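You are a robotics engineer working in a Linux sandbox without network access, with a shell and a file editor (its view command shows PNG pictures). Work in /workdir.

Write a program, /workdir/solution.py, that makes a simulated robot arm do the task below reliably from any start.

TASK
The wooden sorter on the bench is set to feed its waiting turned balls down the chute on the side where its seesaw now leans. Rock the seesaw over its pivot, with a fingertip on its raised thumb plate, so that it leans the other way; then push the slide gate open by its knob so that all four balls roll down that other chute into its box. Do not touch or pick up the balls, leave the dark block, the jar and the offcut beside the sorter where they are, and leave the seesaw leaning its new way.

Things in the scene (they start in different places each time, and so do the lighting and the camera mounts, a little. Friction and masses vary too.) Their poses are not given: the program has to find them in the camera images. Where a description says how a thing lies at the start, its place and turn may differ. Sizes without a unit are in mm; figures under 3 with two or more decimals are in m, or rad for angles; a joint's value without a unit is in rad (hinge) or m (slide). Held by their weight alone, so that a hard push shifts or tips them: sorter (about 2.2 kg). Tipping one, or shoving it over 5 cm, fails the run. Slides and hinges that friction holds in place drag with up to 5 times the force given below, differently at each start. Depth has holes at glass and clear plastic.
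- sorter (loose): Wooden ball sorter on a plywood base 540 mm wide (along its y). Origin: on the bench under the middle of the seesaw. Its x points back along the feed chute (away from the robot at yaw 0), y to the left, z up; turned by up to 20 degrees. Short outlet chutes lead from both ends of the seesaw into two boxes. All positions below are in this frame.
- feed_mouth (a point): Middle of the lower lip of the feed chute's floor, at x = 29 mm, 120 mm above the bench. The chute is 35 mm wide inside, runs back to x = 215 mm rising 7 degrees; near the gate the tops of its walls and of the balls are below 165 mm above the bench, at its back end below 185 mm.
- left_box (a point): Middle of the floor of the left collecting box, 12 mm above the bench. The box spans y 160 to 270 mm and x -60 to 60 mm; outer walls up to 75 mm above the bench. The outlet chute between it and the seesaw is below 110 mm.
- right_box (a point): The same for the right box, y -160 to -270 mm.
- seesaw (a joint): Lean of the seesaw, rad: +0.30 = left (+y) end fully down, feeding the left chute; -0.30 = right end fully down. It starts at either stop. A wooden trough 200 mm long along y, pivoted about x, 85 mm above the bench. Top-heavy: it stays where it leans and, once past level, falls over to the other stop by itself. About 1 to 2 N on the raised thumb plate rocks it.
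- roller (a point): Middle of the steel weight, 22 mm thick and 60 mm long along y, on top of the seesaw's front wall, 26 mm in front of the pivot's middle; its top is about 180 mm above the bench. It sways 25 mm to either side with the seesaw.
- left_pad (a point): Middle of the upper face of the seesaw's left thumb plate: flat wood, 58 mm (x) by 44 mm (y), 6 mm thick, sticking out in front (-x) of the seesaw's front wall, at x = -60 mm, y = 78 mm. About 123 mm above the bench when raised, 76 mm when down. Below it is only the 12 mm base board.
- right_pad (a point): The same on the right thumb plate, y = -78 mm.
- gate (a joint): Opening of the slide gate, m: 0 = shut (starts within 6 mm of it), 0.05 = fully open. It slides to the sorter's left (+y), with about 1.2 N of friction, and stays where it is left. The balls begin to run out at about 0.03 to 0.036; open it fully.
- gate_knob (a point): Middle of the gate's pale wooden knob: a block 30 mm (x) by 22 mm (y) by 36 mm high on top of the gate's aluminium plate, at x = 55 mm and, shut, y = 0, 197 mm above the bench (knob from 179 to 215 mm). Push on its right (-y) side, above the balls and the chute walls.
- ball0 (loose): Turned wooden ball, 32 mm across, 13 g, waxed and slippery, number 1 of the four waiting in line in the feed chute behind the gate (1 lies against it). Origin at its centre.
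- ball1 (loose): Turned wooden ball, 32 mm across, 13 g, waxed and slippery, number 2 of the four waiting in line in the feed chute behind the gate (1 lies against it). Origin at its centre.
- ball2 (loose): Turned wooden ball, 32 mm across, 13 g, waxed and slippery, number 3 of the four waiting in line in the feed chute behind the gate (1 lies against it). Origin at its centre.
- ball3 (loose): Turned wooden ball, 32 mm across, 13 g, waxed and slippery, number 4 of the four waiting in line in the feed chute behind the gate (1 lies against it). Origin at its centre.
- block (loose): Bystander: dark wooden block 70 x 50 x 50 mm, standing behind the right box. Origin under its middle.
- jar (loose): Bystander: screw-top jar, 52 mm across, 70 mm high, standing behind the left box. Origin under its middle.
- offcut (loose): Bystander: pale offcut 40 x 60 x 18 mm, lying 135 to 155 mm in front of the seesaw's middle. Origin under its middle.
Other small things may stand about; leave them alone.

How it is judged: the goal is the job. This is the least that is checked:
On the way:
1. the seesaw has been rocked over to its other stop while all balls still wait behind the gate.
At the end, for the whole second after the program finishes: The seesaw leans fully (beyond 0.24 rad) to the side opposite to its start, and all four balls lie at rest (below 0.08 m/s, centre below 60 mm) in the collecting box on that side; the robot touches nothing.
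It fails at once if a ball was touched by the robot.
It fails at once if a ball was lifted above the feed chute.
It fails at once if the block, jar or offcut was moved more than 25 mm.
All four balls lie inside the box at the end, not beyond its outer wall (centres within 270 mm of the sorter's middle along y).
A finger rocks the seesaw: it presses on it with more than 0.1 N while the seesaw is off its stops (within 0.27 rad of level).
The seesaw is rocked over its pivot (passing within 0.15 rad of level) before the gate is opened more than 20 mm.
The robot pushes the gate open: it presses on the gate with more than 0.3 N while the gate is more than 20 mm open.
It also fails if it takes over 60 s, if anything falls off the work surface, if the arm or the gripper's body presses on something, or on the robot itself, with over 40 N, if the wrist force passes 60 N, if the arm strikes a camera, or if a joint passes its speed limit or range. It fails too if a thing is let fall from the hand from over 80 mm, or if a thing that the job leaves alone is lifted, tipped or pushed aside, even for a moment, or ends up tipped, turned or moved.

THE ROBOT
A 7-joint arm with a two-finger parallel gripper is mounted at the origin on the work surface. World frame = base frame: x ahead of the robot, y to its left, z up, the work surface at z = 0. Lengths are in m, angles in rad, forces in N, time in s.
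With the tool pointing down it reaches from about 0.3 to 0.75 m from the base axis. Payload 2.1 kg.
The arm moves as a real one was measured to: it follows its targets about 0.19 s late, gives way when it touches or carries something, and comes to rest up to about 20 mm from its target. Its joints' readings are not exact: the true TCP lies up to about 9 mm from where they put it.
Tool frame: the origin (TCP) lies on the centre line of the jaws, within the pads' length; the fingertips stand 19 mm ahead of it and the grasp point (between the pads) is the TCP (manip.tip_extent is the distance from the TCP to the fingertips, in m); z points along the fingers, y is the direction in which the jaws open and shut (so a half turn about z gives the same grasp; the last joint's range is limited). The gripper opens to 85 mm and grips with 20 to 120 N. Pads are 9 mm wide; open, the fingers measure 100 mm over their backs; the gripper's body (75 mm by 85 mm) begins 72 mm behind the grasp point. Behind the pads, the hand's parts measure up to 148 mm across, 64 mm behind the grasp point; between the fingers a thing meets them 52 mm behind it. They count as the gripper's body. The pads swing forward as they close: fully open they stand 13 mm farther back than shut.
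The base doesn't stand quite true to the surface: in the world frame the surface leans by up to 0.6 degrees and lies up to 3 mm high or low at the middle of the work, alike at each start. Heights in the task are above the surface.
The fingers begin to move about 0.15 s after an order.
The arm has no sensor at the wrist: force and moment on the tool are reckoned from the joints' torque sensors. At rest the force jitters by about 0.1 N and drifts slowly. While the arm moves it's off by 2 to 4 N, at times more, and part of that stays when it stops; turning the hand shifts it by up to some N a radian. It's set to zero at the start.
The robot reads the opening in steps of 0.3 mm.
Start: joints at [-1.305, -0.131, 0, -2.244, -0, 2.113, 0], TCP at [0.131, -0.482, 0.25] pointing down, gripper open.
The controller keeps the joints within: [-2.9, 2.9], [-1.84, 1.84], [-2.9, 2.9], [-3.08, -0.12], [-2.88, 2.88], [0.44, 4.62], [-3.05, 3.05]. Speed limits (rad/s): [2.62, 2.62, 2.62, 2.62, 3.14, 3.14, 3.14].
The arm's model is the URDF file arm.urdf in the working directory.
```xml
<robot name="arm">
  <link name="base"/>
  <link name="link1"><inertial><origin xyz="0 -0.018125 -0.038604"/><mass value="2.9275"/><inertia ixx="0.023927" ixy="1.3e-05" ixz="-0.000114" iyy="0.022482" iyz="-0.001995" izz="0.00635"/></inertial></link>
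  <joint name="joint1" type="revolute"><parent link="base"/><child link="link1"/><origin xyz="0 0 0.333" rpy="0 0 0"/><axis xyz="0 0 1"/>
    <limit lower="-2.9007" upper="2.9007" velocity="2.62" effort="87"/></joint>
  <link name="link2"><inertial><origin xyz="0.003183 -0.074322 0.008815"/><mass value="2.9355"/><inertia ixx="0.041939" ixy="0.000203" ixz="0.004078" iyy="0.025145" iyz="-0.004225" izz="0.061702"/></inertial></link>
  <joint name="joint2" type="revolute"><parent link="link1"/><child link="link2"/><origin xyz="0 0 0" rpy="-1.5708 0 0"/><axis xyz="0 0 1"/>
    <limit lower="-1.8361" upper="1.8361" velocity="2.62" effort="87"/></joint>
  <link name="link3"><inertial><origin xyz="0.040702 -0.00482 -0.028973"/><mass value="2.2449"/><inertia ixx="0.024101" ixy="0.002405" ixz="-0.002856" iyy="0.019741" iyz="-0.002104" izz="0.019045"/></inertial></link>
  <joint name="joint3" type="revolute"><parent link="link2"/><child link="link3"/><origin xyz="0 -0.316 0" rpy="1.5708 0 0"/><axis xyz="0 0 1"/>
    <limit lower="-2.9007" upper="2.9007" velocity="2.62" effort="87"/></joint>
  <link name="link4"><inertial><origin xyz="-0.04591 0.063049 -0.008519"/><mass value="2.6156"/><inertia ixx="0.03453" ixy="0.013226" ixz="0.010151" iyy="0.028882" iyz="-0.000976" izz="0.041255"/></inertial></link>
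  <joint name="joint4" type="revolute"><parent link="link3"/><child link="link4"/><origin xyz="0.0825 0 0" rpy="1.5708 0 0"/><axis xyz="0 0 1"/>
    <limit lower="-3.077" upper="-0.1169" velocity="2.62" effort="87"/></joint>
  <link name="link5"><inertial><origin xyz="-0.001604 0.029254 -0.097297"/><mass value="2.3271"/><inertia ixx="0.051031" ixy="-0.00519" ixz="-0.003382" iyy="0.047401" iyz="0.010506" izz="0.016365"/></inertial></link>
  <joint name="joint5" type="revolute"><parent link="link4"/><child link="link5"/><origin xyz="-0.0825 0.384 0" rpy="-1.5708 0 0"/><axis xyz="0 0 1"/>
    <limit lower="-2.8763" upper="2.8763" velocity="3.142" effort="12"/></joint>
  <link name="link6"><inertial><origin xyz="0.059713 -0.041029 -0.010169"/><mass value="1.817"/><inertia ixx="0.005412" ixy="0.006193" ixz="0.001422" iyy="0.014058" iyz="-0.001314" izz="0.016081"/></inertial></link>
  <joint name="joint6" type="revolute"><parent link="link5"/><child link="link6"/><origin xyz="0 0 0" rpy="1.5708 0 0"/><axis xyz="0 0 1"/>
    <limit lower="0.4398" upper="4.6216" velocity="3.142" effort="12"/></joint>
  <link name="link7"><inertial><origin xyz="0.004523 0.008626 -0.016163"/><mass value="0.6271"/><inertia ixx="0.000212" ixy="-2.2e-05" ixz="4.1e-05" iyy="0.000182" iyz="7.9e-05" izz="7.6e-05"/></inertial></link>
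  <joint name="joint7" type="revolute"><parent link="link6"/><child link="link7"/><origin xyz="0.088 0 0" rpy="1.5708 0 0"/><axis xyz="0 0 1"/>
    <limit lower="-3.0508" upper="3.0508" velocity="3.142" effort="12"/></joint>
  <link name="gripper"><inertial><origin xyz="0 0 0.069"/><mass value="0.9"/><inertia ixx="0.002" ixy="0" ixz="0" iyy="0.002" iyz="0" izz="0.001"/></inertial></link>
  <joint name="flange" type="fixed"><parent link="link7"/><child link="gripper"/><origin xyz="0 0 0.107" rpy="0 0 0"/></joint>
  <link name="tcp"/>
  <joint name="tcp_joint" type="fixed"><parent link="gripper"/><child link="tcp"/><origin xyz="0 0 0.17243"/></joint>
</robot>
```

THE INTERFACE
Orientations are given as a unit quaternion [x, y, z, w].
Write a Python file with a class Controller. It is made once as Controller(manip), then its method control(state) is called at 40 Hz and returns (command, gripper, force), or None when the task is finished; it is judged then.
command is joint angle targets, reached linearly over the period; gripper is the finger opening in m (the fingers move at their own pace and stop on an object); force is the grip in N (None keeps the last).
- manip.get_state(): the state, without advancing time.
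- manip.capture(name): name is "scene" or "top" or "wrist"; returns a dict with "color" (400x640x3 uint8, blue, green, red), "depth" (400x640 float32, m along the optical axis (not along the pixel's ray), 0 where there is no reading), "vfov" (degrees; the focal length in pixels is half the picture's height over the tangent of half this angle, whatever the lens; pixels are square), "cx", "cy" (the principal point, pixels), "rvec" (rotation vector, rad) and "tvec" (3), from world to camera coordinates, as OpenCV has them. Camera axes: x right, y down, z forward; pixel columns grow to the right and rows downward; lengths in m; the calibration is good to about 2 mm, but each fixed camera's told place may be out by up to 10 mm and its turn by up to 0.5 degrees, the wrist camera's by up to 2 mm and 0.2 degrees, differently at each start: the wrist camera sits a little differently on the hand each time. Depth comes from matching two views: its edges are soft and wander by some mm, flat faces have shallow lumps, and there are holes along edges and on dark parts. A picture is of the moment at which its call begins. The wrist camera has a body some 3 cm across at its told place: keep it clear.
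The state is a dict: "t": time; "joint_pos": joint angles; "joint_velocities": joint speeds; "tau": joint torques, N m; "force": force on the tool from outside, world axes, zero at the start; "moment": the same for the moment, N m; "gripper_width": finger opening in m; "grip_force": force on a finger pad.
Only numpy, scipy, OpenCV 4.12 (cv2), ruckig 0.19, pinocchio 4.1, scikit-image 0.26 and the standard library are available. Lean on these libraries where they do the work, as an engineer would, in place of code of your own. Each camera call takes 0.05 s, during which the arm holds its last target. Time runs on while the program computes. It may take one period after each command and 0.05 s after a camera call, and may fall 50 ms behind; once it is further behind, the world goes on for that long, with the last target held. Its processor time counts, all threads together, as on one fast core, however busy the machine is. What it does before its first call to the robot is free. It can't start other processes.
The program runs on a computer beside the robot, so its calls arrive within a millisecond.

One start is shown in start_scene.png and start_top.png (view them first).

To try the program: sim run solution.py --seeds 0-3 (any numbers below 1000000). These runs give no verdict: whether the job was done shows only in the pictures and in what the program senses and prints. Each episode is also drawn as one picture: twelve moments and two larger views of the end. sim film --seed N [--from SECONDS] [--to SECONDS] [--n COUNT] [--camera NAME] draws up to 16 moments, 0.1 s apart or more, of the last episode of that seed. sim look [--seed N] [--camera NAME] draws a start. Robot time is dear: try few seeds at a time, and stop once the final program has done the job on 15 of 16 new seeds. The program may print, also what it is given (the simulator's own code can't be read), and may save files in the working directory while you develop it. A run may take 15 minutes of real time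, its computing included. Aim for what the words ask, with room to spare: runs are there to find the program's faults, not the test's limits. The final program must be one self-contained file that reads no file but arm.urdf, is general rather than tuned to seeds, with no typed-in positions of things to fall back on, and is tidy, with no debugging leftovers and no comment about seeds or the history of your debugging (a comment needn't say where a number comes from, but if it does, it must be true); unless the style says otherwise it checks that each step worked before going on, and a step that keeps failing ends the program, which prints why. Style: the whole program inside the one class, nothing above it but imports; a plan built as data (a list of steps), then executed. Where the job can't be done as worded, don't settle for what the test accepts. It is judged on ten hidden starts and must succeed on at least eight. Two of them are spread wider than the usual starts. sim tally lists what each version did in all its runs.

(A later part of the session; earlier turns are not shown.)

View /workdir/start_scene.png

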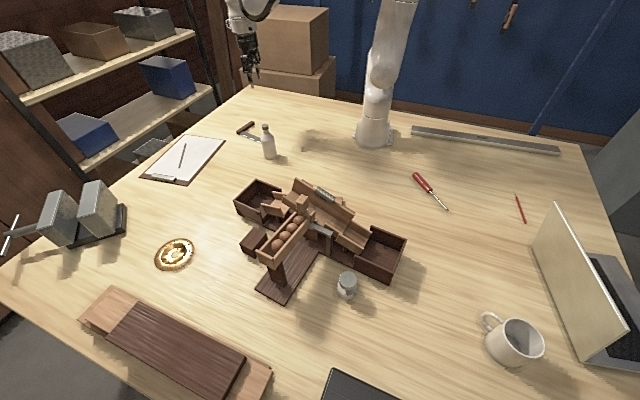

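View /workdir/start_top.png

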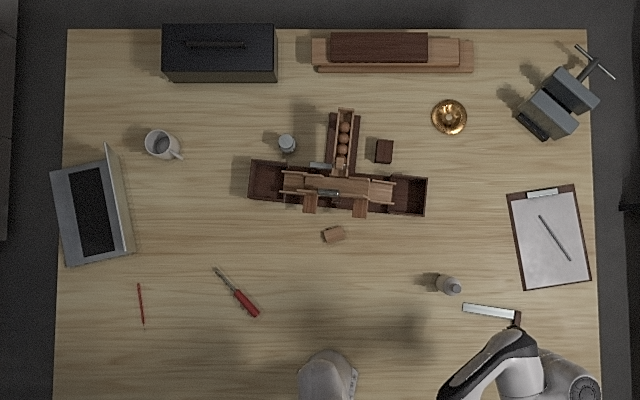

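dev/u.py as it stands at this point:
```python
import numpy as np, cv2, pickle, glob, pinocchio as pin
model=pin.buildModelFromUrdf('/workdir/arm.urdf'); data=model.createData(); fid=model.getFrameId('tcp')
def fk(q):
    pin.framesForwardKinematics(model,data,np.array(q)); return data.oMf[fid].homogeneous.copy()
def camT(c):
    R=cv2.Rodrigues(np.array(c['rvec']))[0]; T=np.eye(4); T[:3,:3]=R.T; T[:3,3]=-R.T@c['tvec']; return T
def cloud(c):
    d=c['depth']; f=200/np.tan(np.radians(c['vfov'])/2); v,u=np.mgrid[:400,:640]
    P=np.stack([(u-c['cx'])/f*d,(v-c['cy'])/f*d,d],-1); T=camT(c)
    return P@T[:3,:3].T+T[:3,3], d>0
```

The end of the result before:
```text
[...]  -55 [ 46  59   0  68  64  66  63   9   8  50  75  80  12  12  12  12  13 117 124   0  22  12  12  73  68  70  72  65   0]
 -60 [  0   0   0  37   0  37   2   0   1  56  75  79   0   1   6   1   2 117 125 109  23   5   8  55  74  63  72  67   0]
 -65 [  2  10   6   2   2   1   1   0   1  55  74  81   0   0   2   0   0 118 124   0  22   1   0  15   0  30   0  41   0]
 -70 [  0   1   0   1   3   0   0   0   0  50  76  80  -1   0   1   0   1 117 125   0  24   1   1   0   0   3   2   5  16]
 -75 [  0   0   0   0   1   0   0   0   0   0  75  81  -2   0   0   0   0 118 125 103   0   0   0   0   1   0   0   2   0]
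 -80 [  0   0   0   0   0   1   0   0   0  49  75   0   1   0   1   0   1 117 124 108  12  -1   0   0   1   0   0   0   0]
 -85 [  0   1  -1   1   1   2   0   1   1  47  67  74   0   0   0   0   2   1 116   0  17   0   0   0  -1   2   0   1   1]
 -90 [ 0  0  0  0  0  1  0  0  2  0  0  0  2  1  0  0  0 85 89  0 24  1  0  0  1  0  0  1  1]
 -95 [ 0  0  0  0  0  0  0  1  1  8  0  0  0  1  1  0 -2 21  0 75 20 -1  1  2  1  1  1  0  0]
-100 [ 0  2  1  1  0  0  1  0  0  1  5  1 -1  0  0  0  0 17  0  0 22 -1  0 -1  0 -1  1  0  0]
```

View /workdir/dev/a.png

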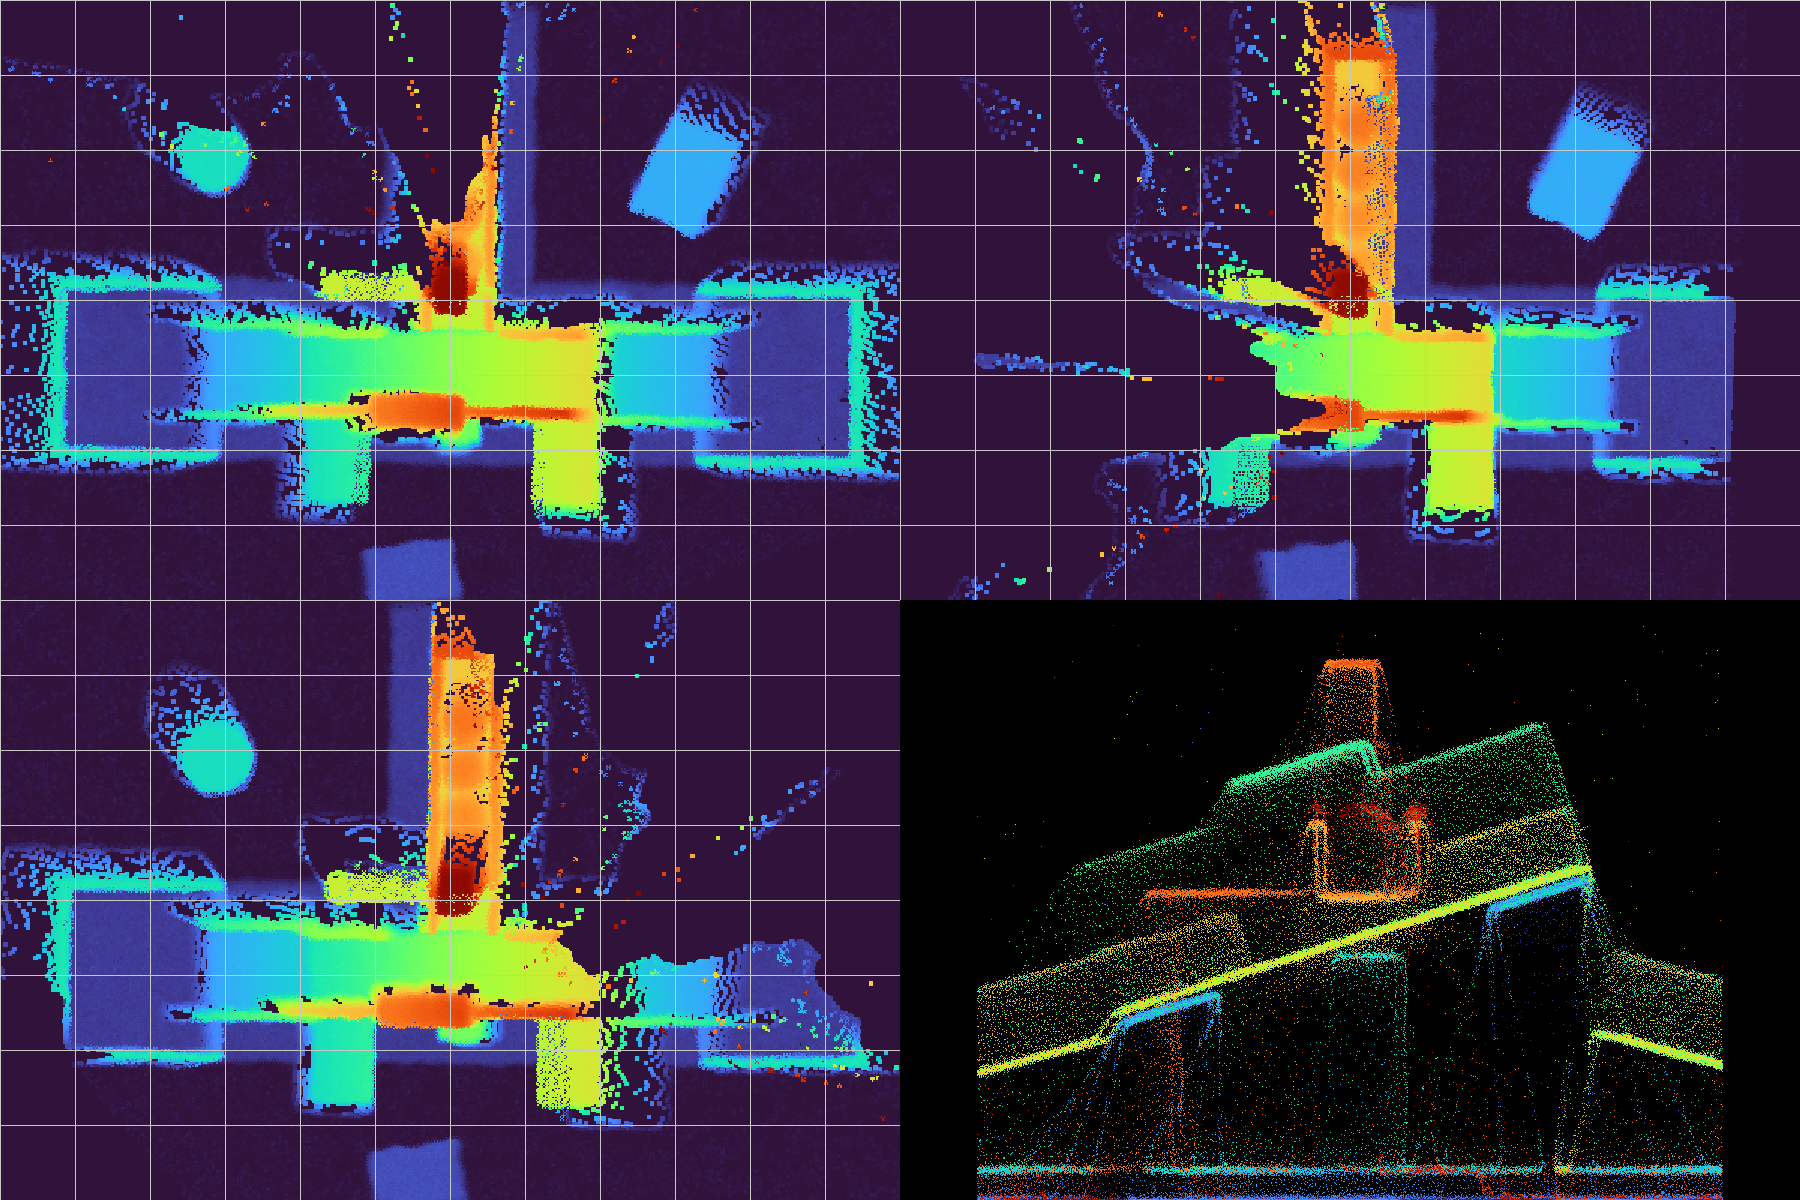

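```bash
cd /workdir/dev; cat > d.py <<'E'
from u import *
np.set_printoptions(precision=1,suppress=True,linewidth=170)
caps,log=pickle.load(open('p1.pkl','rb'))
c=caps[4]; P,ok=cloud(c['wrist']); T=fk(c['state']['joint_pos']); S=(P[ok]-T[:3,3])@T[:3,:3]*1000
for z in range(25,-80,-5):
    m=(abs(S[:,2]-z)<2.5)
    if m.sum()>5: print(z,m.sum(),np.percentile(S[m,1],[1,99]),np.percentile(S[m,0],[2,50,98]))
C=np.array([fk(c)[:3,3] for c,s in log]); M=np.array([fk(s['joint_pos'])[:3,3] for c,s in log])
for i in range(170,420,6): print(i,C[i]*1000,(M[i]-C[i-8])*1000,log[i][1]['force'], (log[i][1]['joint_pos']-log[i-8][0])*1000)
E
python3 d.py; cd ..; for s in 1 2 3 4 5 6; do sim look --seed $s --camera top; done; python3 -c "
import cv2,numpy as np
I=[cv2.imread('pics/look_%d.png'%i) for i in range(1,7)]
cv2.imwrite('dev/a.png',np.vstack([np.hstack(I[:3]),np.hstack(I[3:])]))"
```

View /workdir/dev/a.png

```text
25 15 [-149.1  145.3] [  2.   10.  106.6]
20 16 [-28.1 139.1] [-0.4  7.4 66.1]
15 31 [-12.3 163.2] [-2.2 -1.1 75.8]
10 56 [-20.7  40.7] [-3.2 -2.5 26. ]
5 62 [-16.8 118.5] [-5.1 -2.4 48. ]
0 83 [-14.   35.7] [-6.7 -2.7 26.2]
-5 130 [-21.7  93.1] [-7.2 -3.4 37.4]
-10 182 [-14.8 111. ] [-7.4 -4.5 31.7]
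-15 263 [-35.7  45.6] [-7.5 -5.  31.8]
-20 351 [-27.8  46.8] [-7.5 -4.8 28.2]
-25 330 [-45.1  57.6] [-7.2 -4.8 23. ]
-30 218 [-40.   51.1] [-7.5 -5.3 25.2]
-35 153 [-48.5  94.2] [-8.9 -6.4 24.5]
-40 238 [-52.1  82. ] [-10.6  -6.4  18.2]
-45 687 [-44.1  66.1] [-11.6  -9.7  15.8]
-50 1265 [-44.6  45. ] [-11.8  -9.7  11.7]
-55 2567 [-38.1  39.2] [-11.1  -6.7   9.8]
-60 1830 [-51.1  53.6] [-12.   -8.9   9.7]
-65 1782 [-56.3  51.9] [-15.1  -9.9   9.3]
-70 2893 [-51.8  50.5] [-15.6 -10.    6.8]
-75 4040 [-53.8  52.8] [-15.6  -9.4   7.1]
170 [420. -50. 360.] [ 8.8 -1.8 -3.2] [-4.7 -2.9 -1.2] [-8.6 22.2  7.3  9.4  0.  20.  14.4]
176 [421.4 -50.6 359.5] [ 8.8 -1.8 -3.2] [-4.7 -2.7 -1.2] [-8.6 22.2  7.3  9.4 -0.  20.  14.4]
182 [427.5 -53.1 357. ] [ 8.3 -1.6 -3. ] [-4.8 -2.7 -1.3] [-8.3 20.4  7.3  8.4  0.  19.2 14.5]
188 [439.5 -58.3 351.8] [ 3.9  0.1 -1.4] [-4.8 -2.9 -1.2] [-5.3  6.4  7.1  0.5  0.  12.9 16.1]
194 [456.1 -65.8 343.6] [-5.7  3.2 -0.5] [-6.2 -2.1 -1. ] [  1.5 -18.8   4.4 -17.9   0.   -0.9  18.9]
200 [474.9 -74.9 332.9] [-12.3   5.6  -0.3] [-7.2 -2.3 -0.5] [  7.9 -39.5   0.8 -37.    0.   -3.1  20.8]
206 [492.6 -84.2 321.3] [-14.2   6.2  -0.1] [-6.3 -2.  -0.5] [  8.7 -46.8  -0.2 -45.7   0.   -0.2  20.6]
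212 [506.8 -92.1 310.8] [-14.    5.9  -0.9] [-6.5 -2.7  0.1] [  8.  -43.4  -0.7 -46.4   0.    1.5  19.7]
218 [515.8 -97.4 303.6] [-12.7   5.3  -2.6] [-6.6 -2.3 -0.7] [  7.1 -34.3  -1.1 -42.2   0.    1.5  18.9]
224 [519.5 -99.7 300.4] [-11.1   4.7  -4.5] [-5.6 -2.8 -0.7] [  6.2 -23.4  -1.1 -35.2   0.   -0.   18.3]
230 [ 520. -100.  300.] [-9.3  4.2 -5.8] [-5.8 -2.3 -0.9] [  5.6 -13.7  -1.1 -27.1   0.   -2.6  18. ]
236 [ 520. -100.  300.] [-7.7  3.9 -5.9] [-6.1 -2.1 -1. ] [  5.6  -8.1  -1.1 -20.7   0.   -4.3  18. ]
242 [ 520. -100.  300.] [-6.8  3.7 -4.8] [-5.7 -1.9 -1.3] [  5.6  -7.8  -1.1 -18.1   0.   -4.3  18. ]
248 [ 520. -100.  300.] [-6.5  3.6 -4.4] [-5.7 -1.9 -1.4] [  5.6  -7.8  -1.1 -17.2   0.   -4.3  18. ]
254 [ 520. -100.  300.] [-6.5  3.6 -4.4] [-5.7 -1.8 -1.5] [  5.6  -7.8  -1.1 -17.2   0.   -4.3  18. ]
260 [ 520. -100.  300.] [-6.5  3.6 -4.4] [-5.9 -1.9 -1.6] [  5.6  -7.8  -1.1 -17.2   0.   -4.3  18. ]
266 [ 520. -100.  300.] [-6.5  3.6 -4.4] [-5.8 -1.8 -1.4] [  5.6  -7.7  -1.1 -17.2   0.   -4.3  18. ]
272 [ 520. -100.  300.] [-6.5  3.6 -4.4] [-5.9 -1.8 -1.4] [  5.6  -7.8  -1.1 -17.2   0.   -4.3  18. ]
278 [ 520. -100.  300.] [-6.5  3.6 -4.4] [-5.8 -1.7 -1.5] [  5.6  -7.8  -1.1 -17.2   0.   -4.3  18. ]
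284 [520.2 -99.  300. ] [-6.5  3.6 -4.4] [-5.8 -1.8 -1.5] [  5.6  -7.8  -1.1 -17.2   0.   -4.3  18. ]
290 [521.7 -90.9 300. ] [-6.5  3.4 -4.4] [-5.7 -1.9 -1.4] [  5.2  -7.7  -1.1 -17.2   0.   -4.3  17.5]
296 [524.6 -71.9 300. ] [-7.3 -0.4 -4.4] [-5.5 -2.7 -1.6] [ -2.1  -7.7  -1.1 -17.2   0.   -4.3   7.8]
302 [527.8 -42.4 300. ] [-7.9 -4.7 -4.4] [-5.  -3.  -1.9] [-10.1  -7.8  -1.1 -17.2   0.   -4.3 -16.8]
308 [529.5  -6.3 300. ] [-7.7 -6.  -4.4] [-4.9 -2.9 -0.7] [-11.8  -7.8  -1.1 -17.1   0.   -4.3 -25.8]
314 [528.6  30.8 300. ] [-7.2 -5.  -4.3] [-4.8 -2.3 -0.5] [ -9.5  -7.8  -0.5 -17.    0.   -4.3 -25.7]
320 [525.8  63.1 300. ] [-6.9 -3.6 -4.2] [-5.6 -2.8 -0.1] [ -7.8  -7.7   1.5 -16.9   0.   -4.3 -23.9]
326 [522.5  85.8 300. ] [-6.7 -2.6 -4.2] [-6.5 -3.4  0.7] [ -6.2  -7.8   2.7 -16.9   0.   -4.3 -22.6]
332 [520.5  97.4 300. ] [-6.7 -2.  -4.2] [-5.7 -2.  -0.1] [ -4.8  -7.8   2.8 -16.9   0.   -4.3 -22. ]
338 [520. 100. 300.] [-6.7 -1.9 -4.2] [-6.3 -2.5 -0.3] [ -4.1  -7.8   2.8 -16.9   0.   -4.3 -21.8]
344 [520. 100. 300.] [-6.7 -2.3 -4.2] [-6.1 -2.6 -0.5] [ -4.7  -7.8   2.8 -16.9   0.   -4.3 -22.2]
350 [520. 100. 300.] [-6.6 -2.5 -4.2] [-6.2 -2.9 -0.5] [ -5.1  -7.8   2.8 -16.9   0.   -4.3 -22.4]
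356 [520. 100. 300.] [-6.6 -2.5 -4.2] [-6.2 -2.9 -0.5] [ -5.1  -7.8   2.8 -16.9   0.   -4.3 -22.4]
362 [520. 100. 300.] [-6.6 -2.5 -4.2] [-6.3 -2.9 -0.4] [ -5.1  -7.8   2.8 -16.9   0.   -4.3 -22.4]
368 [520. 100. 300.] [-6.6 -2.5 -4.2] [-6.  -3.  -0.5] [ -5.1  -7.7   2.8 -16.9   0.   -4.3 -22.4]
374 [520. 100. 300.] [-6.6 -2.5 -4.2] [-6.1 -2.9 -0.4] [ -5.1  -7.7   2.8 -16.9   0.   -4.3 -22.4]
380 [520. 100. 300.] [-6.6 -2.5 -4.2] [-6.2 -3.1 -0.4] [ -5.1  -7.7   2.8 -16.9   0.   -4.3 -22.4]
386 [520. 100. 300.] [-6.6 -2.5 -4.2] [-6.  -3.  -0.3] [ -5.1  -7.8   2.8 -16.9   0.   -4.3 -22.4]
392 [520.1  99.9 300. ] [-6.6 -2.5 -4.2] [-6.2 -3.1 -0.5] [ -5.1  -7.7   2.8 -16.9   0.   -4.3 -22.4]
398 [523.   97.8 301.1] [-6.6 -2.5 -4.2] [-6.2 -3.1 -0.4] [ -5.1  -7.8   2.8 -16.9   0.   -4.3 -22.4]
404 [531.8  91.5 304.1] [-7.4 -1.5 -4. ] [-6.5 -3.  -0.5] [ -2.5 -11.1   2.4 -20.4   0.   -2.4 -19.9]
410 [546.3  79.9 309. ] [-9.   0.9 -3.2] [-7.1 -1.2 -0.9] [  4.  -20.7   0.8 -31.2   0.    6.   -8.8]
416 [564.6  63.9 314.8] [-9.3  3.  -2.8] [-6.6 -1.7 -0.2] [  7.6 -31.2   0.5 -45.7   0.   22.6  10.7]
picture: /workdir/pics/look_2.png
picture: /workdir/pics/look_3.png
picture: /workdir/pics/look_4.png
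picture: /workdir/pics/look_5.png
picture: /workdir/pics/look_6.png
picture: /workdir/pics/look_7.png
```

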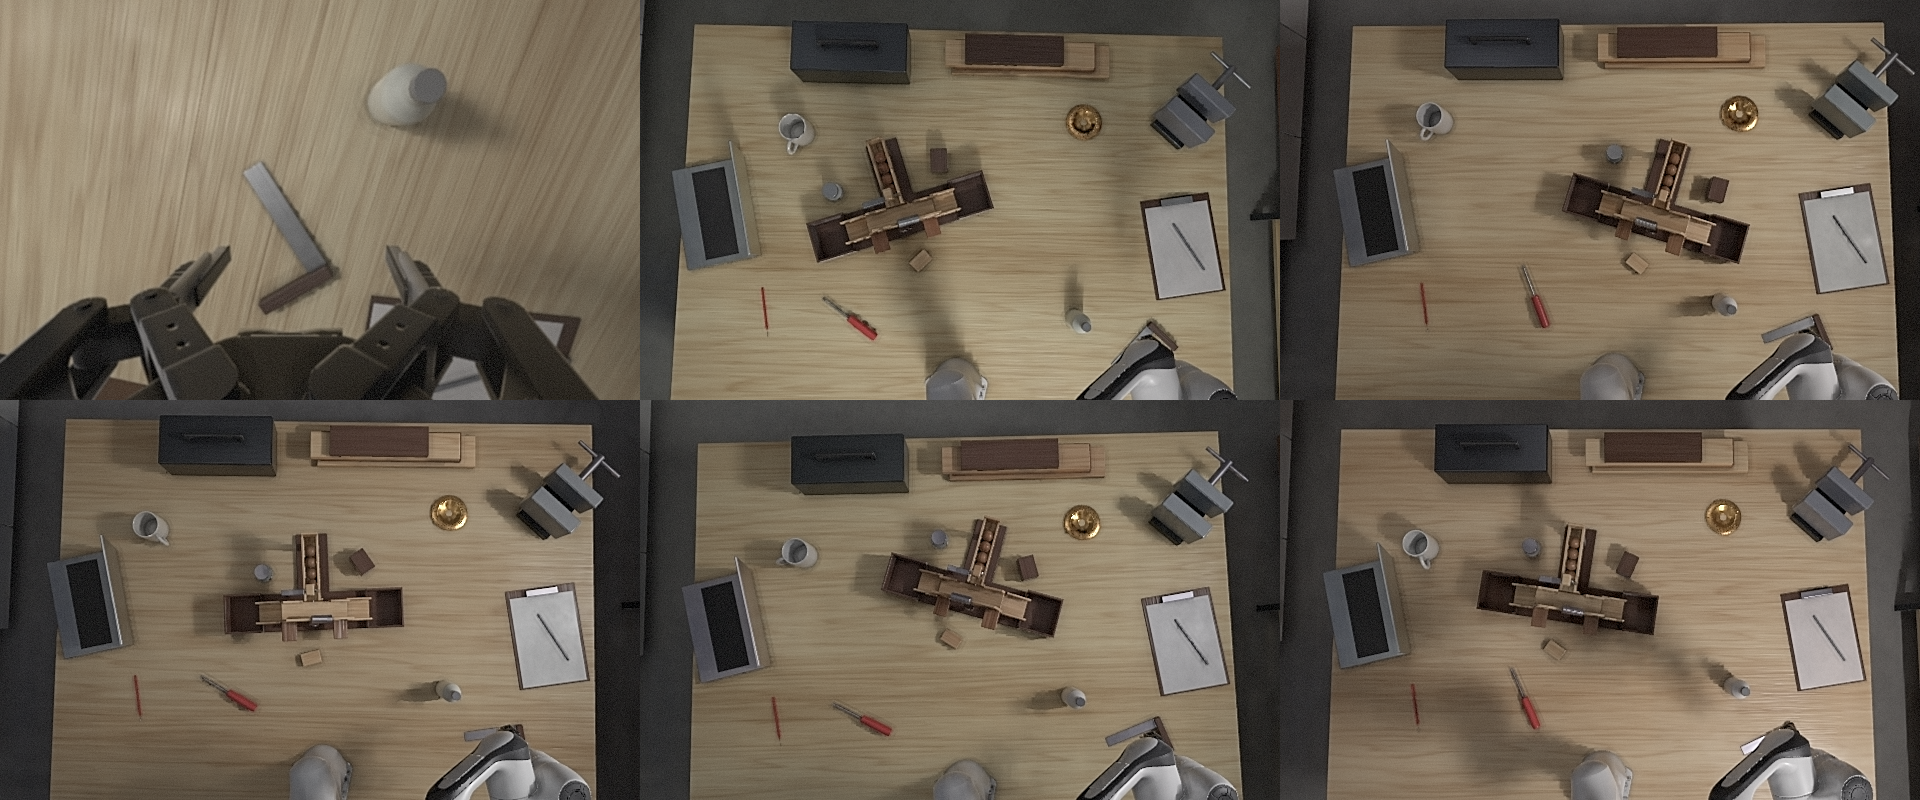

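```bash
cd /workdir/dev; cat > d.py <<'E'
from u import *
np.set_printoptions(precision=1,suppress=True,linewidth=170)
caps,log=pickle.load(open('p1.pkl','rb'))
c=caps[4]; P,ok=cloud(c['wrist']); d=c['wrist']['depth']; k=np.ones((3,3),np.uint8)
ok&=(cv2.dilate(d,k)-cv2.erode(d,k))<.008
T=fk(c['state']['joint_pos']); S=(P[ok]-T[:3,3])@T[:3,:3]*1000
for z in range(25,-80,-5):
    m=(abs(S[:,2]-z)<2.5)
    if m.sum()>2: print(z,m.sum(),np.percentile(S[m,1],[0,100]),np.percentile(S[m,0],[2,50,98]))
cv2.imwrite('a.png',cv2.resize(cv2.convertScaleAbs(c['wrist']['color'][180:400,180:440],alpha=1.6),None,fx=4,fy=4,interpolation=cv2.INTER_CUBIC))
E
python3 d.py
```

View /workdir/dev/a.png

```text
10 27 [-2.1  3. ] [-2.7 -2.4 -1.9]
5 32 [-1.8  2.8] [-2.9 -2.4 -1.7]
0 31 [-1.9  3.1] [-3.6 -2.3 -1.8]
-5 73 [-6.4  5.5] [-7.4 -2.9 -2.1]
-10 99 [-11.5  10.3] [-7.4 -4.5 -2.2]
-15 182 [-12.4  11.6] [-7.6 -5.2 -2.1]
-20 270 [-13.3  11.8] [-7.5 -5.1  1.3]
-25 236 [-13.2  11.9] [-7.3 -5.2 -0.5]
-30 112 [-12.7  11.1] [-7.6 -6.8 -2.9]
-35 40 [-7.5  5.1] [-9.2 -8.  -6.4]
-40 48 [-12.8   8.9] [-10.8 -10.   -8.6]
-45 405 [-20.8  23. ] [-11.7 -10.3   4.8]
-50 889 [-33.3  32.5] [-11.8  -9.9   8.2]
-55 1935 [-37.6  35.7] [-11.2  -9.3   9.5]
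-60 1247 [-41.9  41. ] [-11.1  -9.8   9.7]
-65 1313 [-46.1  44.2] [-15.1 -10.1   9.2]
-70 2337 [-50.6  48.4] [-15.6 -10.1   6.3]
-75 3229 [-54.7  53.6] [-15.6  -9.8   6.8]
```

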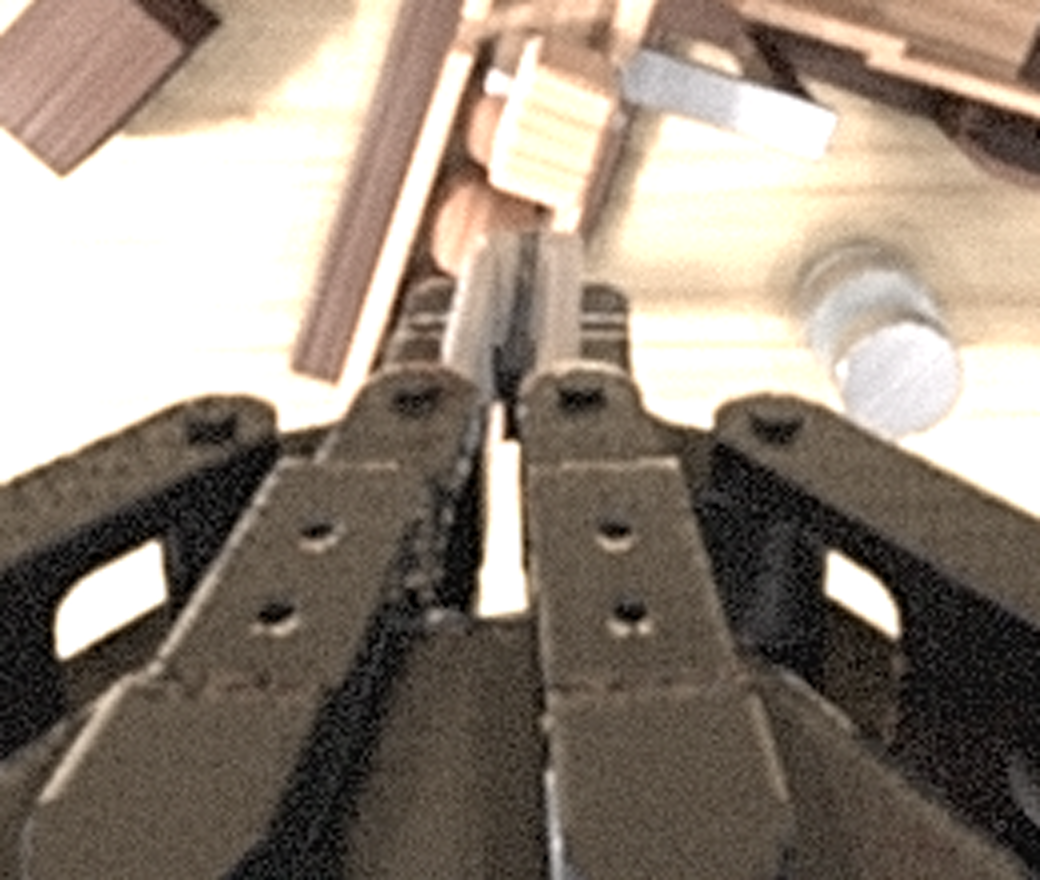

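```bash
cd /workdir; cat > solution.py <<'E'
from collections import deque

import cv2
import numpy as np
import pinocchio as pin
import ruckig
from scipy.optimize import least_squares
from scipy.spatial import cKDTree
from scipy.spatial.transform import Rotation


class Controller:
    """Rocks the sorter's seesaw over, then pushes its gate open, with the shut fingertips.

    The top camera finds the sorter and the wrist camera fixes its pose and checks every
    step. Hand positions are those of the fingertips, in the sorter's frame; units are SI.
    """

    class StepFailed(Exception):
        """A step did not do its work; the message says why."""

    # Timing
    PERIOD = 0.025
    ARM_LAG = 0.19
    DEADLINE = 58.0

    # The sorter
    PIVOT_Z = 0.085
    LEAN_STOP = 0.30
    PAD_X, PAD_Y = -0.060, 0.078
    PAD_DOWN_Z = 0.076
    KNOB_X, KNOB_TOP, KNOB_HALF_WIDTH = 0.055, 0.215, 0.011
    GATE_TRAVEL = 0.050
    BOX_FLOOR = 0.012
    BALL_RADIUS, BALL_COUNT = 0.016, 4

    # The hand
    GRIP_FORCE = 40.0
    TIP_HALF_WIDTH = 0.007
    TILT = 0.15            # leans the hand's body away from the seesaw's wall and weight
    CLEAR_Z = 0.25         # fingertips pass over the whole sorter
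    VIEW_X, VIEW_Z = 0.060, 0.33
    PUSH_Z = 0.194         # on the knob, well above the balls and the gate's plate

    # Motion
    FAST, SLOW, CREEP = 0.30, 0.05, 0.02
    TRIM_GAIN, TRIM_LIMIT = 2.5, 0.03
    JOINT_STEP = 1.5 * PERIOD
    BUMP_FORCE = 14.0
    END_STOP_FORCE = 3.0

    # What counts as done
    LEAN_DONE = 0.26
    GATE_DONE = 0.046
    BALL_STILL_SPEED = 0.02

    def __init__(self, manip):
        self.manip = manip
        self.model = pin.buildModelFromUrdf("arm.urdf")
        self.data = self.model.createData()
        self.tip_frame = self.model.addFrame(self.make_tip_frame(manip.tip_extent))
        self.data = self.model.createData()

        self.state = None
        self.command = None        # joint targets
        self.target = None         # wanted fingertip pose in the world
        self.recent = None         # wanted positions over the arm's lag
        self.trim = np.zeros(3)    # added to the target against friction and load

        self.sorter = None         # pose in the world
        self.lean = None
        self.gate = None
        self.goal_side = None      # +1 left, -1 right

        # Each step: name, action, check, number of tries.
        self.plan = [
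            ("find the sorter", self.find_sorter, self.check_start, 3),
            ("rock the seesaw", self.rock_seesaw, self.check_seesaw, 3),
            ("open the gate", self.open_gate, self.check_gate, 3),
            ("let the balls roll", self.watch_box, self.check_balls, 3),
        ]
        self.execution = self.execute()

    # ------------------------------------------------------------------ execution

    def control(self, state):
        self.state = state
        if self.command is None:
            self.command = np.array(state["joint_pos"])
            self.target = self.tip_pose(self.command)
            lag_ticks = round(self.ARM_LAG / self.PERIOD)
            self.recent = deque([self.target.translation.copy()], maxlen=lag_ticks)
        if state["t"] > self.DEADLINE:
            print("Stopped: out of time.")
            return None
        command = next(self.execution, None)
        return None if command is None else (command, 0.0, self.GRIP_FORCE)

    def execute(self):
        for name, action, check, tries in self.plan:
            for attempt in range(tries):
                try:
                    yield from action(attempt)
                    yield from check()
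                    break
                except self.StepFailed as failure:
                    print(f"Step '{name}', try {attempt + 1} of {tries}: {failure}.")
                    yield from self.rise()
            else:
                print(f"Stopped: could not {name}.")
                return
        print("Done: the seesaw leans the other way and all balls rest in that box.")

    def require(self, condition, complaint):
        if not condition:
            raise self.StepFailed(complaint)

    # ------------------------------------------------------------------ steps

    def find_sorter(self, attempt):
        self.sorter = self.search_bench(self.cloud("top"))
        yield from self.rise()

    def check_start(self):
        yield from self.survey()
        self.require(abs(self.lean) > self.LEAN_DONE, f"unclear lean of {self.lean:.2f} rad")
        self.goal_side = -np.sign(self.lean)

    def rock_seesaw(self, attempt):
        """Presses the raised plate well past level, but short of the stop."""
        x, y = self.PAD_X - 0.006, self.goal_side * (self.PAD_Y - 0.002)
        low = self.PAD_DOWN_Z + 0.011 - 0.005 * attempt
        yield from self.move((x, y, self.CLEAR_Z - 0.02), self.FAST)
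        yield from self.move((x, y, 0.150), self.FAST / 2, stop=self.bump_guard())
        yield from self.settle()
        yield from self.move((x, y, low), self.SLOW, stop=self.bump_guard())
        yield from self.settle(stop=self.bump_guard())
        yield from self.rise()

    def check_seesaw(self):
        yield from self.survey()
        self.require_new_lean()

    def require_new_lean(self):
        self.require(self.lean * self.goal_side > self.LEAN_DONE,
                     f"the seesaw leans {self.lean:.2f} rad")

    def open_gate(self, attempt):
        """Comes down to the right of the knob and pushes it until the end stop is felt."""
        reach = self.KNOB_HALF_WIDTH + self.TIP_HALF_WIDTH
        x, z = self.KNOB_X, self.PUSH_Z
        start = self.gate - reach - 0.018
        end = self.GATE_TRAVEL - reach + 0.003 * (attempt + 1)
        yield from self.move((x, start, self.CLEAR_Z), self.FAST)
        yield from self.settle()
        yield from self.move((x, start, z), self.SLOW, stop=self.bump_guard())
        yield from self.settle()
        stop = self.end_stop_guard(self.GATE_TRAVEL - reach)
        if not (yield from self.move((x, end, z), self.CREEP, stop=stop)):
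            yield from self.settle(stop=stop)
        yield from self.move((x, self.tip_position()[1] - 0.015, z + 0.003), self.SLOW)
        yield from self.rise()

    def check_gate(self):
        yield from self.survey()
        self.require(self.gate > self.GATE_DONE, f"the gate is {self.gate * 1000:.0f} mm open")

    def watch_box(self, attempt):
        yield from self.move((self.VIEW_X, self.goal_side * 0.13, self.VIEW_Z - 0.02), self.FAST)
        yield from self.wait(1.0 + attempt)

    def check_balls(self):
        interval = 0.5
        before = np.empty((0, 2))
        for _ in range(6):
            self.measure_sorter()
            self.require_new_lean()
            balls = self.find_balls(self.to_sorter(self.cloud("wrist")))
            if len(balls) == len(before) == self.BALL_COUNT:
                if cKDTree(before).query(balls)[0].max() < self.BALL_STILL_SPEED * interval:
                    return
            before = balls
            yield from self.wait(interval)
        self.require(len(balls) == self.BALL_COUNT, f"{len(balls)} balls seen in the box")
        raise self.StepFailed("the balls are still rolling")

    def survey(self):
        """Looks at the whole sorter from above and updates its pose, lean and gate."""
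        yield from self.move((self.VIEW_X, 0.0, self.VIEW_Z), self.FAST)
        yield from self.wait(0.6)
        self.gate = self.measure_gate(self.measure_sorter())

    # ------------------------------------------------------------------ motion

    def make_tip_frame(self, extent):
        tcp = self.model.frames[self.model.getFrameId("tcp")]
        placement = tcp.placement * pin.SE3(np.eye(3), np.array([0.0, 0.0, extent]))
        return pin.Frame("tip", tcp.parentJoint, placement, pin.FrameType.OP_FRAME)

    def tip_pose(self, joints):
        pin.framesForwardKinematics(self.model, self.data, np.asarray(joints))
        return self.data.oMf[self.tip_frame].copy()

    def tip_position(self):
        return self.to_sorter(self.tip_pose(self.state["joint_pos"]).translation)

    def solve_joints(self, pose, joints):
        """Damped inverse kinematics from nearby joints, keeping the elbow upright."""
        for _ in range(4):
            now = self.tip_pose(joints)
            error = np.r_[pose.translation - now.translation,
                          pin.log3(pose.rotation @ now.rotation.T)]
            jacobian = pin.computeFrameJacobian(self.model, self.data, joints, self.tip_frame,
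                                                pin.LOCAL_WORLD_ALIGNED)
            inverse = jacobian.T @ np.linalg.inv(jacobian @ jacobian.T + 1e-3 * np.eye(6))
            upright = np.zeros(7)
            upright[2] = -0.02 * joints[2]
            joints = joints + upright + inverse @ (error - jacobian @ upright)
        return np.clip(joints, self.model.lowerPositionLimit + 0.1,
                       self.model.upperPositionLimit - 0.1)

    def servo(self):
        """The next joint targets; the tracking error is integrated into the trim."""
        error = self.recent[0] - self.tip_pose(self.state["joint_pos"]).translation
        self.recent.append(self.target.translation.copy())
        self.trim = np.clip(self.trim + self.TRIM_GAIN * self.PERIOD * error,
                            -self.TRIM_LIMIT, self.TRIM_LIMIT)
        pose = pin.SE3(self.target.rotation, self.target.translation + self.trim)
        step = self.solve_joints(pose, self.command) - self.command
        self.command = self.command + step / max(1.0, np.abs(step).max() / self.JOINT_STEP)
        return self.command

    def move(self, position, speed, stop=None, turn=True):
        """Moves in a straight line. Returns True if `stop` cut the move short."""
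        start = self.target.copy()
        shift = self.sorter.act(np.array(position)) - start.translation
        working = Rotation.from_euler("xy", [np.pi, -self.TILT]).as_matrix()
        twist = turn * pin.log3(self.sorter.rotation @ working @ start.rotation.T)
        length = max(np.linalg.norm(shift), 0.3 * np.linalg.norm(twist), 1e-4)

        limits = ruckig.InputParameter(1)
        limits.target_position = [length]
        limits.max_velocity, limits.max_acceleration, limits.max_jerk = [speed], [0.6], [4.0]
        profile = ruckig.Trajectory(1)
        ruckig.Ruckig(1).calculate(limits, profile)

        for t in np.arange(0.0, profile.duration, self.PERIOD) + self.PERIOD:
            if stop and stop():
                return True
            share = profile.at_time(min(t, profile.duration))[0][0] / length
            self.target = pin.SE3(pin.exp3(share * twist) @ start.rotation,
                                  start.translation + share * shift)
            yield self.servo()
        return False

    def wait(self, seconds):
        for _ in range(round(seconds / self.PERIOD)):
            yield self.servo()

    def settle(self, stop=None, tolerance=0.002, timeout=1.2):
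        """Holds the target until the fingertips have caught up with it."""
        for tick in range(round(timeout / self.PERIOD)):
            tip = self.tip_pose(self.state["joint_pos"]).translation
            arrived = np.linalg.norm(tip - self.target.translation) < tolerance
            if (stop and stop()) or (arrived and tick >= self.recent.maxlen):
                return
            yield self.servo()

    def rise(self):
        """Goes straight up until clear of the sorter."""
        if self.sorter is not None:
            x, y, z = self.to_sorter(self.target.translation)
            if z < self.CLEAR_Z:
                yield from self.move((x, y, self.CLEAR_Z), self.FAST, turn=False)
        yield from self.wait(self.ARM_LAG)

    def bump_guard(self):
        """A stop condition that fails the step when the hand meets something firm."""
        rest = np.array(self.state["force"])

        def guard():
            force = np.linalg.norm(self.state["force"] - rest)
            self.require(force < self.BUMP_FORCE, f"the hand met {force:.0f} N")
        return guard

    def end_stop_guard(self, expected):
        """A stop condition: near `expected` (y), the push has grown beyond the gate's drag."""
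        bump = self.bump_guard()
        sliding = deque(maxlen=8)

        def guard():
            push = -self.sorter.rotation[:, 1] @ self.state["force"]
            if not sliding or self.tip_position()[1] < expected - 0.005:
                sliding.append(push)
                return bump()
            return push > np.median(sliding) + self.END_STOP_FORCE
        return guard

    # ------------------------------------------------------------------ perception

    def sorter_parts(self, lean):
        """The sorter's larger parts as boxes: (pose in the sorter's frame, half sizes)."""
        def rolled(angle, origin):
            return pin.SE3(pin.rpy.rpyToMatrix(angle, 0.0, 0.0), np.array(origin))

        fixed = pin.SE3.Identity()
        seesaw = rolled(-lean, (0.0, 0.0, self.PIVOT_Z))
        feed = pin.SE3(pin.rpy.rpyToMatrix(0.0, -np.radians(7), 0.0), np.array([0.029, 0, 0.12]))
        spans = [  # frame, then x, y and z ranges in mm
            (fixed, (-60, 60), (-270, 270), (0, 12)),            # base board
            (seesaw, (-23, 23), (-100, 100), (14, 20)),          # trough floor
            (seesaw, (-29, -23), (-100, 100), (14, 79)),         # front wall
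            (seesaw, (-35, -17), (-30, 30), (72, 89)),           # weight
            (feed, (0, 187), (-17, 17), (-6, 0)),                # feed chute floor
            (feed, (30, 160), (-12, 12), (0, 28)),               # waiting balls
        ]
        for side in (1, -1):
            outlet = rolled(-side * 0.28, (0.0, side * 0.103, 0.067))
            spans += [(frame, x, side * np.array(y), z) for frame, x, y, z in (
                (seesaw, (-89, -31), (56, 100), (9, 15)),        # thumb plate
                (feed, (0, 187), (17, 23), (-6, 28)),            # feed chute wall
                (outlet, (-29, 29), (0, 78), (-6, 0)),           # outlet chute floor
                (fixed, (-60, 60), (264, 270), (12, 75)),        # box walls
                (fixed, (-60, -54), (160, 270), (12, 75)),
                (fixed, (54, 60), (160, 270), (12, 75)),
            )]
        parts = []
        for frame, *ranges in spans:
            ranges = np.array(ranges) / 1000
            parts.append((frame * pin.SE3(np.eye(3), ranges.mean(1)), np.ptp(ranges, axis=1) / 2))
        return parts

    def cloud(self, camera):
        """A camera's depth as world points, without those smeared across edges."""
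        shot = self.manip.capture(camera)
        depth = shot["depth"]
        spread = cv2.morphologyEx(depth, cv2.MORPH_GRADIENT, np.ones((3, 3), np.uint8))
        rows, cols = np.nonzero((depth > 0) & (spread < 0.03 * depth))
        focal = depth.shape[0] / 2 / np.tan(np.radians(shot["vfov"]) / 2)
        rays = np.c_[(cols - shot["cx"]) / focal, (rows - shot["cy"]) / focal, np.ones(len(rows))]
        rotation = Rotation.from_rotvec(np.ravel(shot["rvec"])).as_matrix()
        return (rays * depth[rows, cols, None] - np.ravel(shot["tvec"])) @ rotation

    @staticmethod
    def express(points, frame):
        return (points - frame.translation) @ frame.rotation

    def to_sorter(self, points):
        return self.express(points, self.sorter)

    @staticmethod
    def planar(x, y, yaw):
        return pin.SE3(pin.rpy.rpyToMatrix(0.0, 0.0, yaw), np.array([x, y, 0.0]))

    @staticmethod
    def within(points, x, y, z):
        low, high = np.sort([x, y, z]).T
        return points[((points > low) & (points < high)).all(1)]

    def bench_frame(self, points, frame):
        """`frame`, laid onto the bench plane seen in the points around it."""
        near = self.within(self.express(points[::11], frame),
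                           (-0.5, 0.5), (-0.5, 0.5), (-0.04, 0.04))
        self.require(len(near) > 500, "the bench is not in view")
        design = np.c_[near[:, :2], np.ones(len(near))]
        flat = np.ones(len(near), bool)
        for band in (0.012, 0.006, 0.004, 0.003, 0.003):
            plane = np.linalg.lstsq(design[flat], near[flat, 2], rcond=None)[0]
            flat = np.abs(design @ plane - near[:, 2]) < band
        tilt = pin.exp3(np.array([plane[1], -plane[0], 0.0]))
        return frame * pin.SE3(tilt, np.array([0.0, 0.0, plane[2]]))

    @staticmethod
    def height_map(points, cell, half_cells):
        """Greatest height in each cell of a square grid about the origin."""
        heights = np.zeros((2 * half_cells + 1,) * 2, np.float32)
        index = np.round(points[:, :2] / cell).astype(int) + half_cells
        inside = ((index >= 0) & (index < len(heights))).all(1)
        np.maximum.at(heights, tuple(index[inside].T), points[inside, 2].astype(np.float32))
        return cv2.morphologyEx(heights, cv2.MORPH_CLOSE, np.ones((3, 3), np.uint8))

    def search_bench(self, points):
        """The sorter's rough pose: the best match of its relief anywhere within reach."""
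        cell, bench_cells, sorter_cells = 0.005, 130, 62
        bench = self.bench_frame(points, self.planar(0.5, 0.0, 0.0))
        seen = self.height_map(self.express(points, bench), cell, bench_cells)
        face = np.mgrid[-1:1:25j, -1:1:121j, 1:1:1j].reshape(3, -1).T
        matches = []
        for lean in (self.LEAN_STOP, -self.LEAN_STOP):
            tops = np.vstack([(face * half) @ pose.rotation.T + pose.translation
                              for pose, half in self.sorter_parts(lean)])
            for yaw in np.radians(np.arange(-40, 41, 2.5)):
                turned = tops @ self.planar(0.0, 0.0, yaw).rotation.T
                relief = self.height_map(turned, cell, sorter_cells)
                scores = cv2.matchTemplate(seen, relief, cv2.TM_CCOEFF_NORMED)
                _, score, _, (col, row) = cv2.minMaxLoc(scores)
                x, y = (np.array([row, col]) + sorter_cells - bench_cells) * cell
                matches.append((score, x, y, yaw))
        score, *place = max(matches)
        self.require(score > 0.5, f"nothing on the bench looks like the sorter ({score:.2f})")
        return bench * self.planar(*place)

    def measure_sorter(self):
        """Fits the sorter's pose and lean to a wrist view; returns the view in its frame."""
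        world = self.cloud("wrist")
        frame = self.bench_frame(world, self.sorter)
        points = self.express(world, frame)
        body = self.within(points, (-0.105, 0.075), (-0.29, 0.29), (0.02, 0.20))
        self.require(len(body) > 2000, "the sorter is not in the wrist camera's view")
        body = body[::len(body) // 1500]

        def misfit(guess):
            local = self.express(body, self.planar(*guess[:3]))
            distances = []
            for pose, half in self.sorter_parts(guess[3]):
                beyond = np.abs(self.express(local, pose)) - half
                distances.append(np.linalg.norm(np.maximum(beyond, 0), axis=1)
                                 + np.minimum(beyond.max(1), 0))
            return np.min(distances, axis=0)

        guess = np.array([0.0, 0.0, 0.0, self.measure_lean(points)])
        for scale in (0.006, 0.0015):
            fit = least_squares(misfit, guess, loss="cauchy", f_scale=scale, max_nfev=12,
                                x_scale=[1, 1, 6, 12], ftol=1e-3)
            guess = fit.x
        agreement = np.mean(np.abs(fit.fun) < 0.004)
        self.require(agreement > 0.6, f"only {agreement:.0%} of the view fits the sorter")
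        self.sorter, self.lean = frame * self.planar(*guess[:3]), guess[3]
        return self.to_sorter(world)

    def measure_lean(self, points):
        """The lean, from the heights of the two thumb plates."""
        heights = []
        for side in (1, -1):
            plate = self.within(points, (-0.08, -0.045), (side * 0.06, side * 0.09), (0.05, 0.15))
            self.require(len(plate) > 20, "a thumb plate is not in view")
            heights.append(np.median(plate[:, 2]))
        return np.arctan2(heights[1] - heights[0], 0.15)

    def measure_gate(self, points):
        """The gate's opening, from the middle of the knob's top face."""
        top = self.within(points, (self.KNOB_X - 0.03, self.KNOB_X + 0.03), (-0.03, 0.08),
                          (self.KNOB_TOP - 0.004, self.KNOB_TOP + 0.006))
        self.require(len(top) > 60, "the knob is not in view")
        return np.percentile(top[:, 1], [5, 95]).mean()

    def find_balls(self, points):
        """Centres (x, y) of the balls on the floor of the goal box, by voting for spheres."""
        radius, height = self.BALL_RADIUS, self.BOX_FLOOR + self.BALL_RADIUS
        y_range = self.goal_side * np.array([0.160, 0.262])
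        caps = self.within(points, (-0.052, 0.052), y_range, (height + 0.004, height + 0.022))
        centres = np.mgrid[-0.042:0.043:0.002, 0.172:0.253:0.002, height:height:1j]
        centres = centres.reshape(3, -1).T * [1, self.goal_side, 1]
        balls = []
        while len(caps) and len(balls) < self.BALL_COUNT:
            tree = cKDTree(caps)
            inner, outer = (tree.query_ball_point(centres, radius + shell, return_length=True)
                            for shell in (-0.003, 0.003))
            votes = outer - 2 * inner
            if votes.max() < 100:
                break
            ball = centres[votes.argmax()]
            balls.append(ball[:2])
            caps = caps[np.linalg.norm(caps - ball, axis=1) > radius + 0.003]
            centres = centres[np.linalg.norm(centres - ball, axis=1) > 1.6 * radius]
        return np.reshape(balls, (-1, 2))
E
cat > dev/off.py <<'E'
import sys,time,os; sys.path.insert(0,'/workdir'); sys.path.insert(0,'/workdir/dev'); os.chdir('/workdir')
from u import *
from solution import Controller
np.set_printoptions(precision=4,suppress=True,linewidth=170)
caps,log=pickle.load(open('dev/p1.pkl','rb'))
class M:
    tip_extent=.019
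    def capture(s,n): return s.c[n]
m=M(); C=Controller(m); C.require=lambda c,t:print('   ',c,t) if '%' in t or '(' in t or not c else None
m.c=caps[0]; t=time.process_time(); S=C.search_bench(C.cloud('top')); print(time.process_time()-t,S.translation,pin.rpy.matrixToRpy(S.rotation))
for i in (4,5,6,2,3):
    C.sorter=S; m.c=caps[i]; t=time.process_time(); P=C.measure_sorter(); print(time.process_time()-t,C.sorter.translation,pin.rpy.matrixToRpy(C.sorter.rotation),C.lean,C.measure_lean(P))
    if i>3: print(' gate',C.measure_gate(P))
    for s in(1,-1):
        z=.076 if s>0 else .123
        Q=C.within(P,(-.11,-.04),(s*.04,s*.12),(z-.01,z+.01)); print('  pad',np.percentile(Q,[2,98],axis=0).T.ravel())
    if i==4:
        B=C.within(P,(-.105,.075),(-.29,.29),(.02,.2))
        D=[]
        for pose,half in C.sorter_parts(C.lean):
            b=np.abs(C.express(B,pose))-half; D.append(np.linalg.norm(np.maximum(b,0),axis=1)+np.minimum(b.max(1),0))
        D=np.array(D); k=D.argmin(0); d=D.min(0)
        for j in range(len(D)):
            if (k==j).sum(): print('    part',j,(k==j).sum(),np.percentile(d[k==j],[10,50,90])*1000)
E
python3 dev/off.py
```

```text
    True nothing on the bench looks like the sorter (0.79)
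0.6795719149999999 [0.575  0.02   0.0089] [-0.0054  0.0041 -0.3491]
    True only 91% of the view fits the sorter
0.49575639800000015 [0.5835 0.0116 0.0054] [-0.0116 -0.0227 -0.3497] 0.2974152501421048 0.29810713357497015
 gate 0.004832204753627459
  pad [-0.0841 -0.0418  0.0601  0.0951  0.0706  0.0822]
  pad [-0.0833 -0.041  -0.0882 -0.0531  0.1167  0.1282]
    part 0 9 [10.2395 14.3575 30.4929]
    part 1 5652 [-1.1998 -0.0914  1.4695]
    part 2 277 [-0.4138  0.6783  9.8047]
    part 3 997 [1.5735 4.3574 5.7842]
    part 4 540 [-1.0188 -0.0175  1.0837]
    part 5 73 [-0.5621  1.2978 30.3036]
    part 6 1035 [-1.2942 -0.2292  0.7671]
    part 7 379 [ 1.1613 23.3328 43.8633]
    part 8 1322 [-2.6209 -1.5815 -0.1414]
    part 9 1839 [-0.6468  0.5795  1.6833]
    part 10 246 [-1.5374 -0.0805  9.1697]
    part 11 268 [-1.0511  0.0035  6.8368]
    part 12 1809 [-1.0366 -0.0109  1.074 ]
    part 13 121 [-1.4902  1.8688 19.3077]
    part 14 1905 [-2.4868 -1.3969  0.1449]
    part 15 1955 [-0.682   0.4206  1.4409]
    part 16 372 [-1.8191 -0.2287  9.7283]
    part 17 444 [-0.5525  0.9212  8.8851]
    True only 88% of the view fits the sorter
0.49536785000000005 [0.5806 0.0144 0.0062] [-0.0085 -0.0229 -0.3479] 0.29622707426674777 0.2956864322021048
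 gate 0.0023445245882406517
  pad [-0.0818 -0.0441  0.0584  0.0927  0.0711  0.0822]
  pad [-0.082  -0.041  -0.0896 -0.0542  0.1164  0.1283]
    True only 87% of the view fits the sorter
0.5016498940000003 [0.5808 0.0085 0.006 ] [-0.0124 -0.0188 -0.3284] 0.3002643040434977 0.29944026337423424
 gate 0.005781301952394081
  pad [-0.0812 -0.041   0.0629  0.0976  0.0702  0.082 ]
  pad [-0.0849 -0.0409 -0.0847 -0.0506  0.1165  0.1278]
    True only 84% of the view fits the sorter
0.4817107110000003 [0.5795 0.0108 0.0048] [-0.015  -0.0205 -0.3416] 0.3002513139250595 0.3014156681528367
  pad [-0.0807 -0.041   0.0587  0.0946  0.0707  0.0822]
  pad [-0.0815 -0.0409 -0.089  -0.0538  0.1168  0.1284]
    True only 82% of the view fits the sorter
0.47678514299999986 [0.5764 0.0162 0.0079] [-0.0067 -0.0227 -0.3512] 0.2987722832459016 0.29684090323938395
  pad [-0.0775 -0.0408  0.0606  0.0945  0.0707  0.0821]
  pad [-0.0783 -0.0407 -0.0885 -0.0527  0.1163  0.1279]
```

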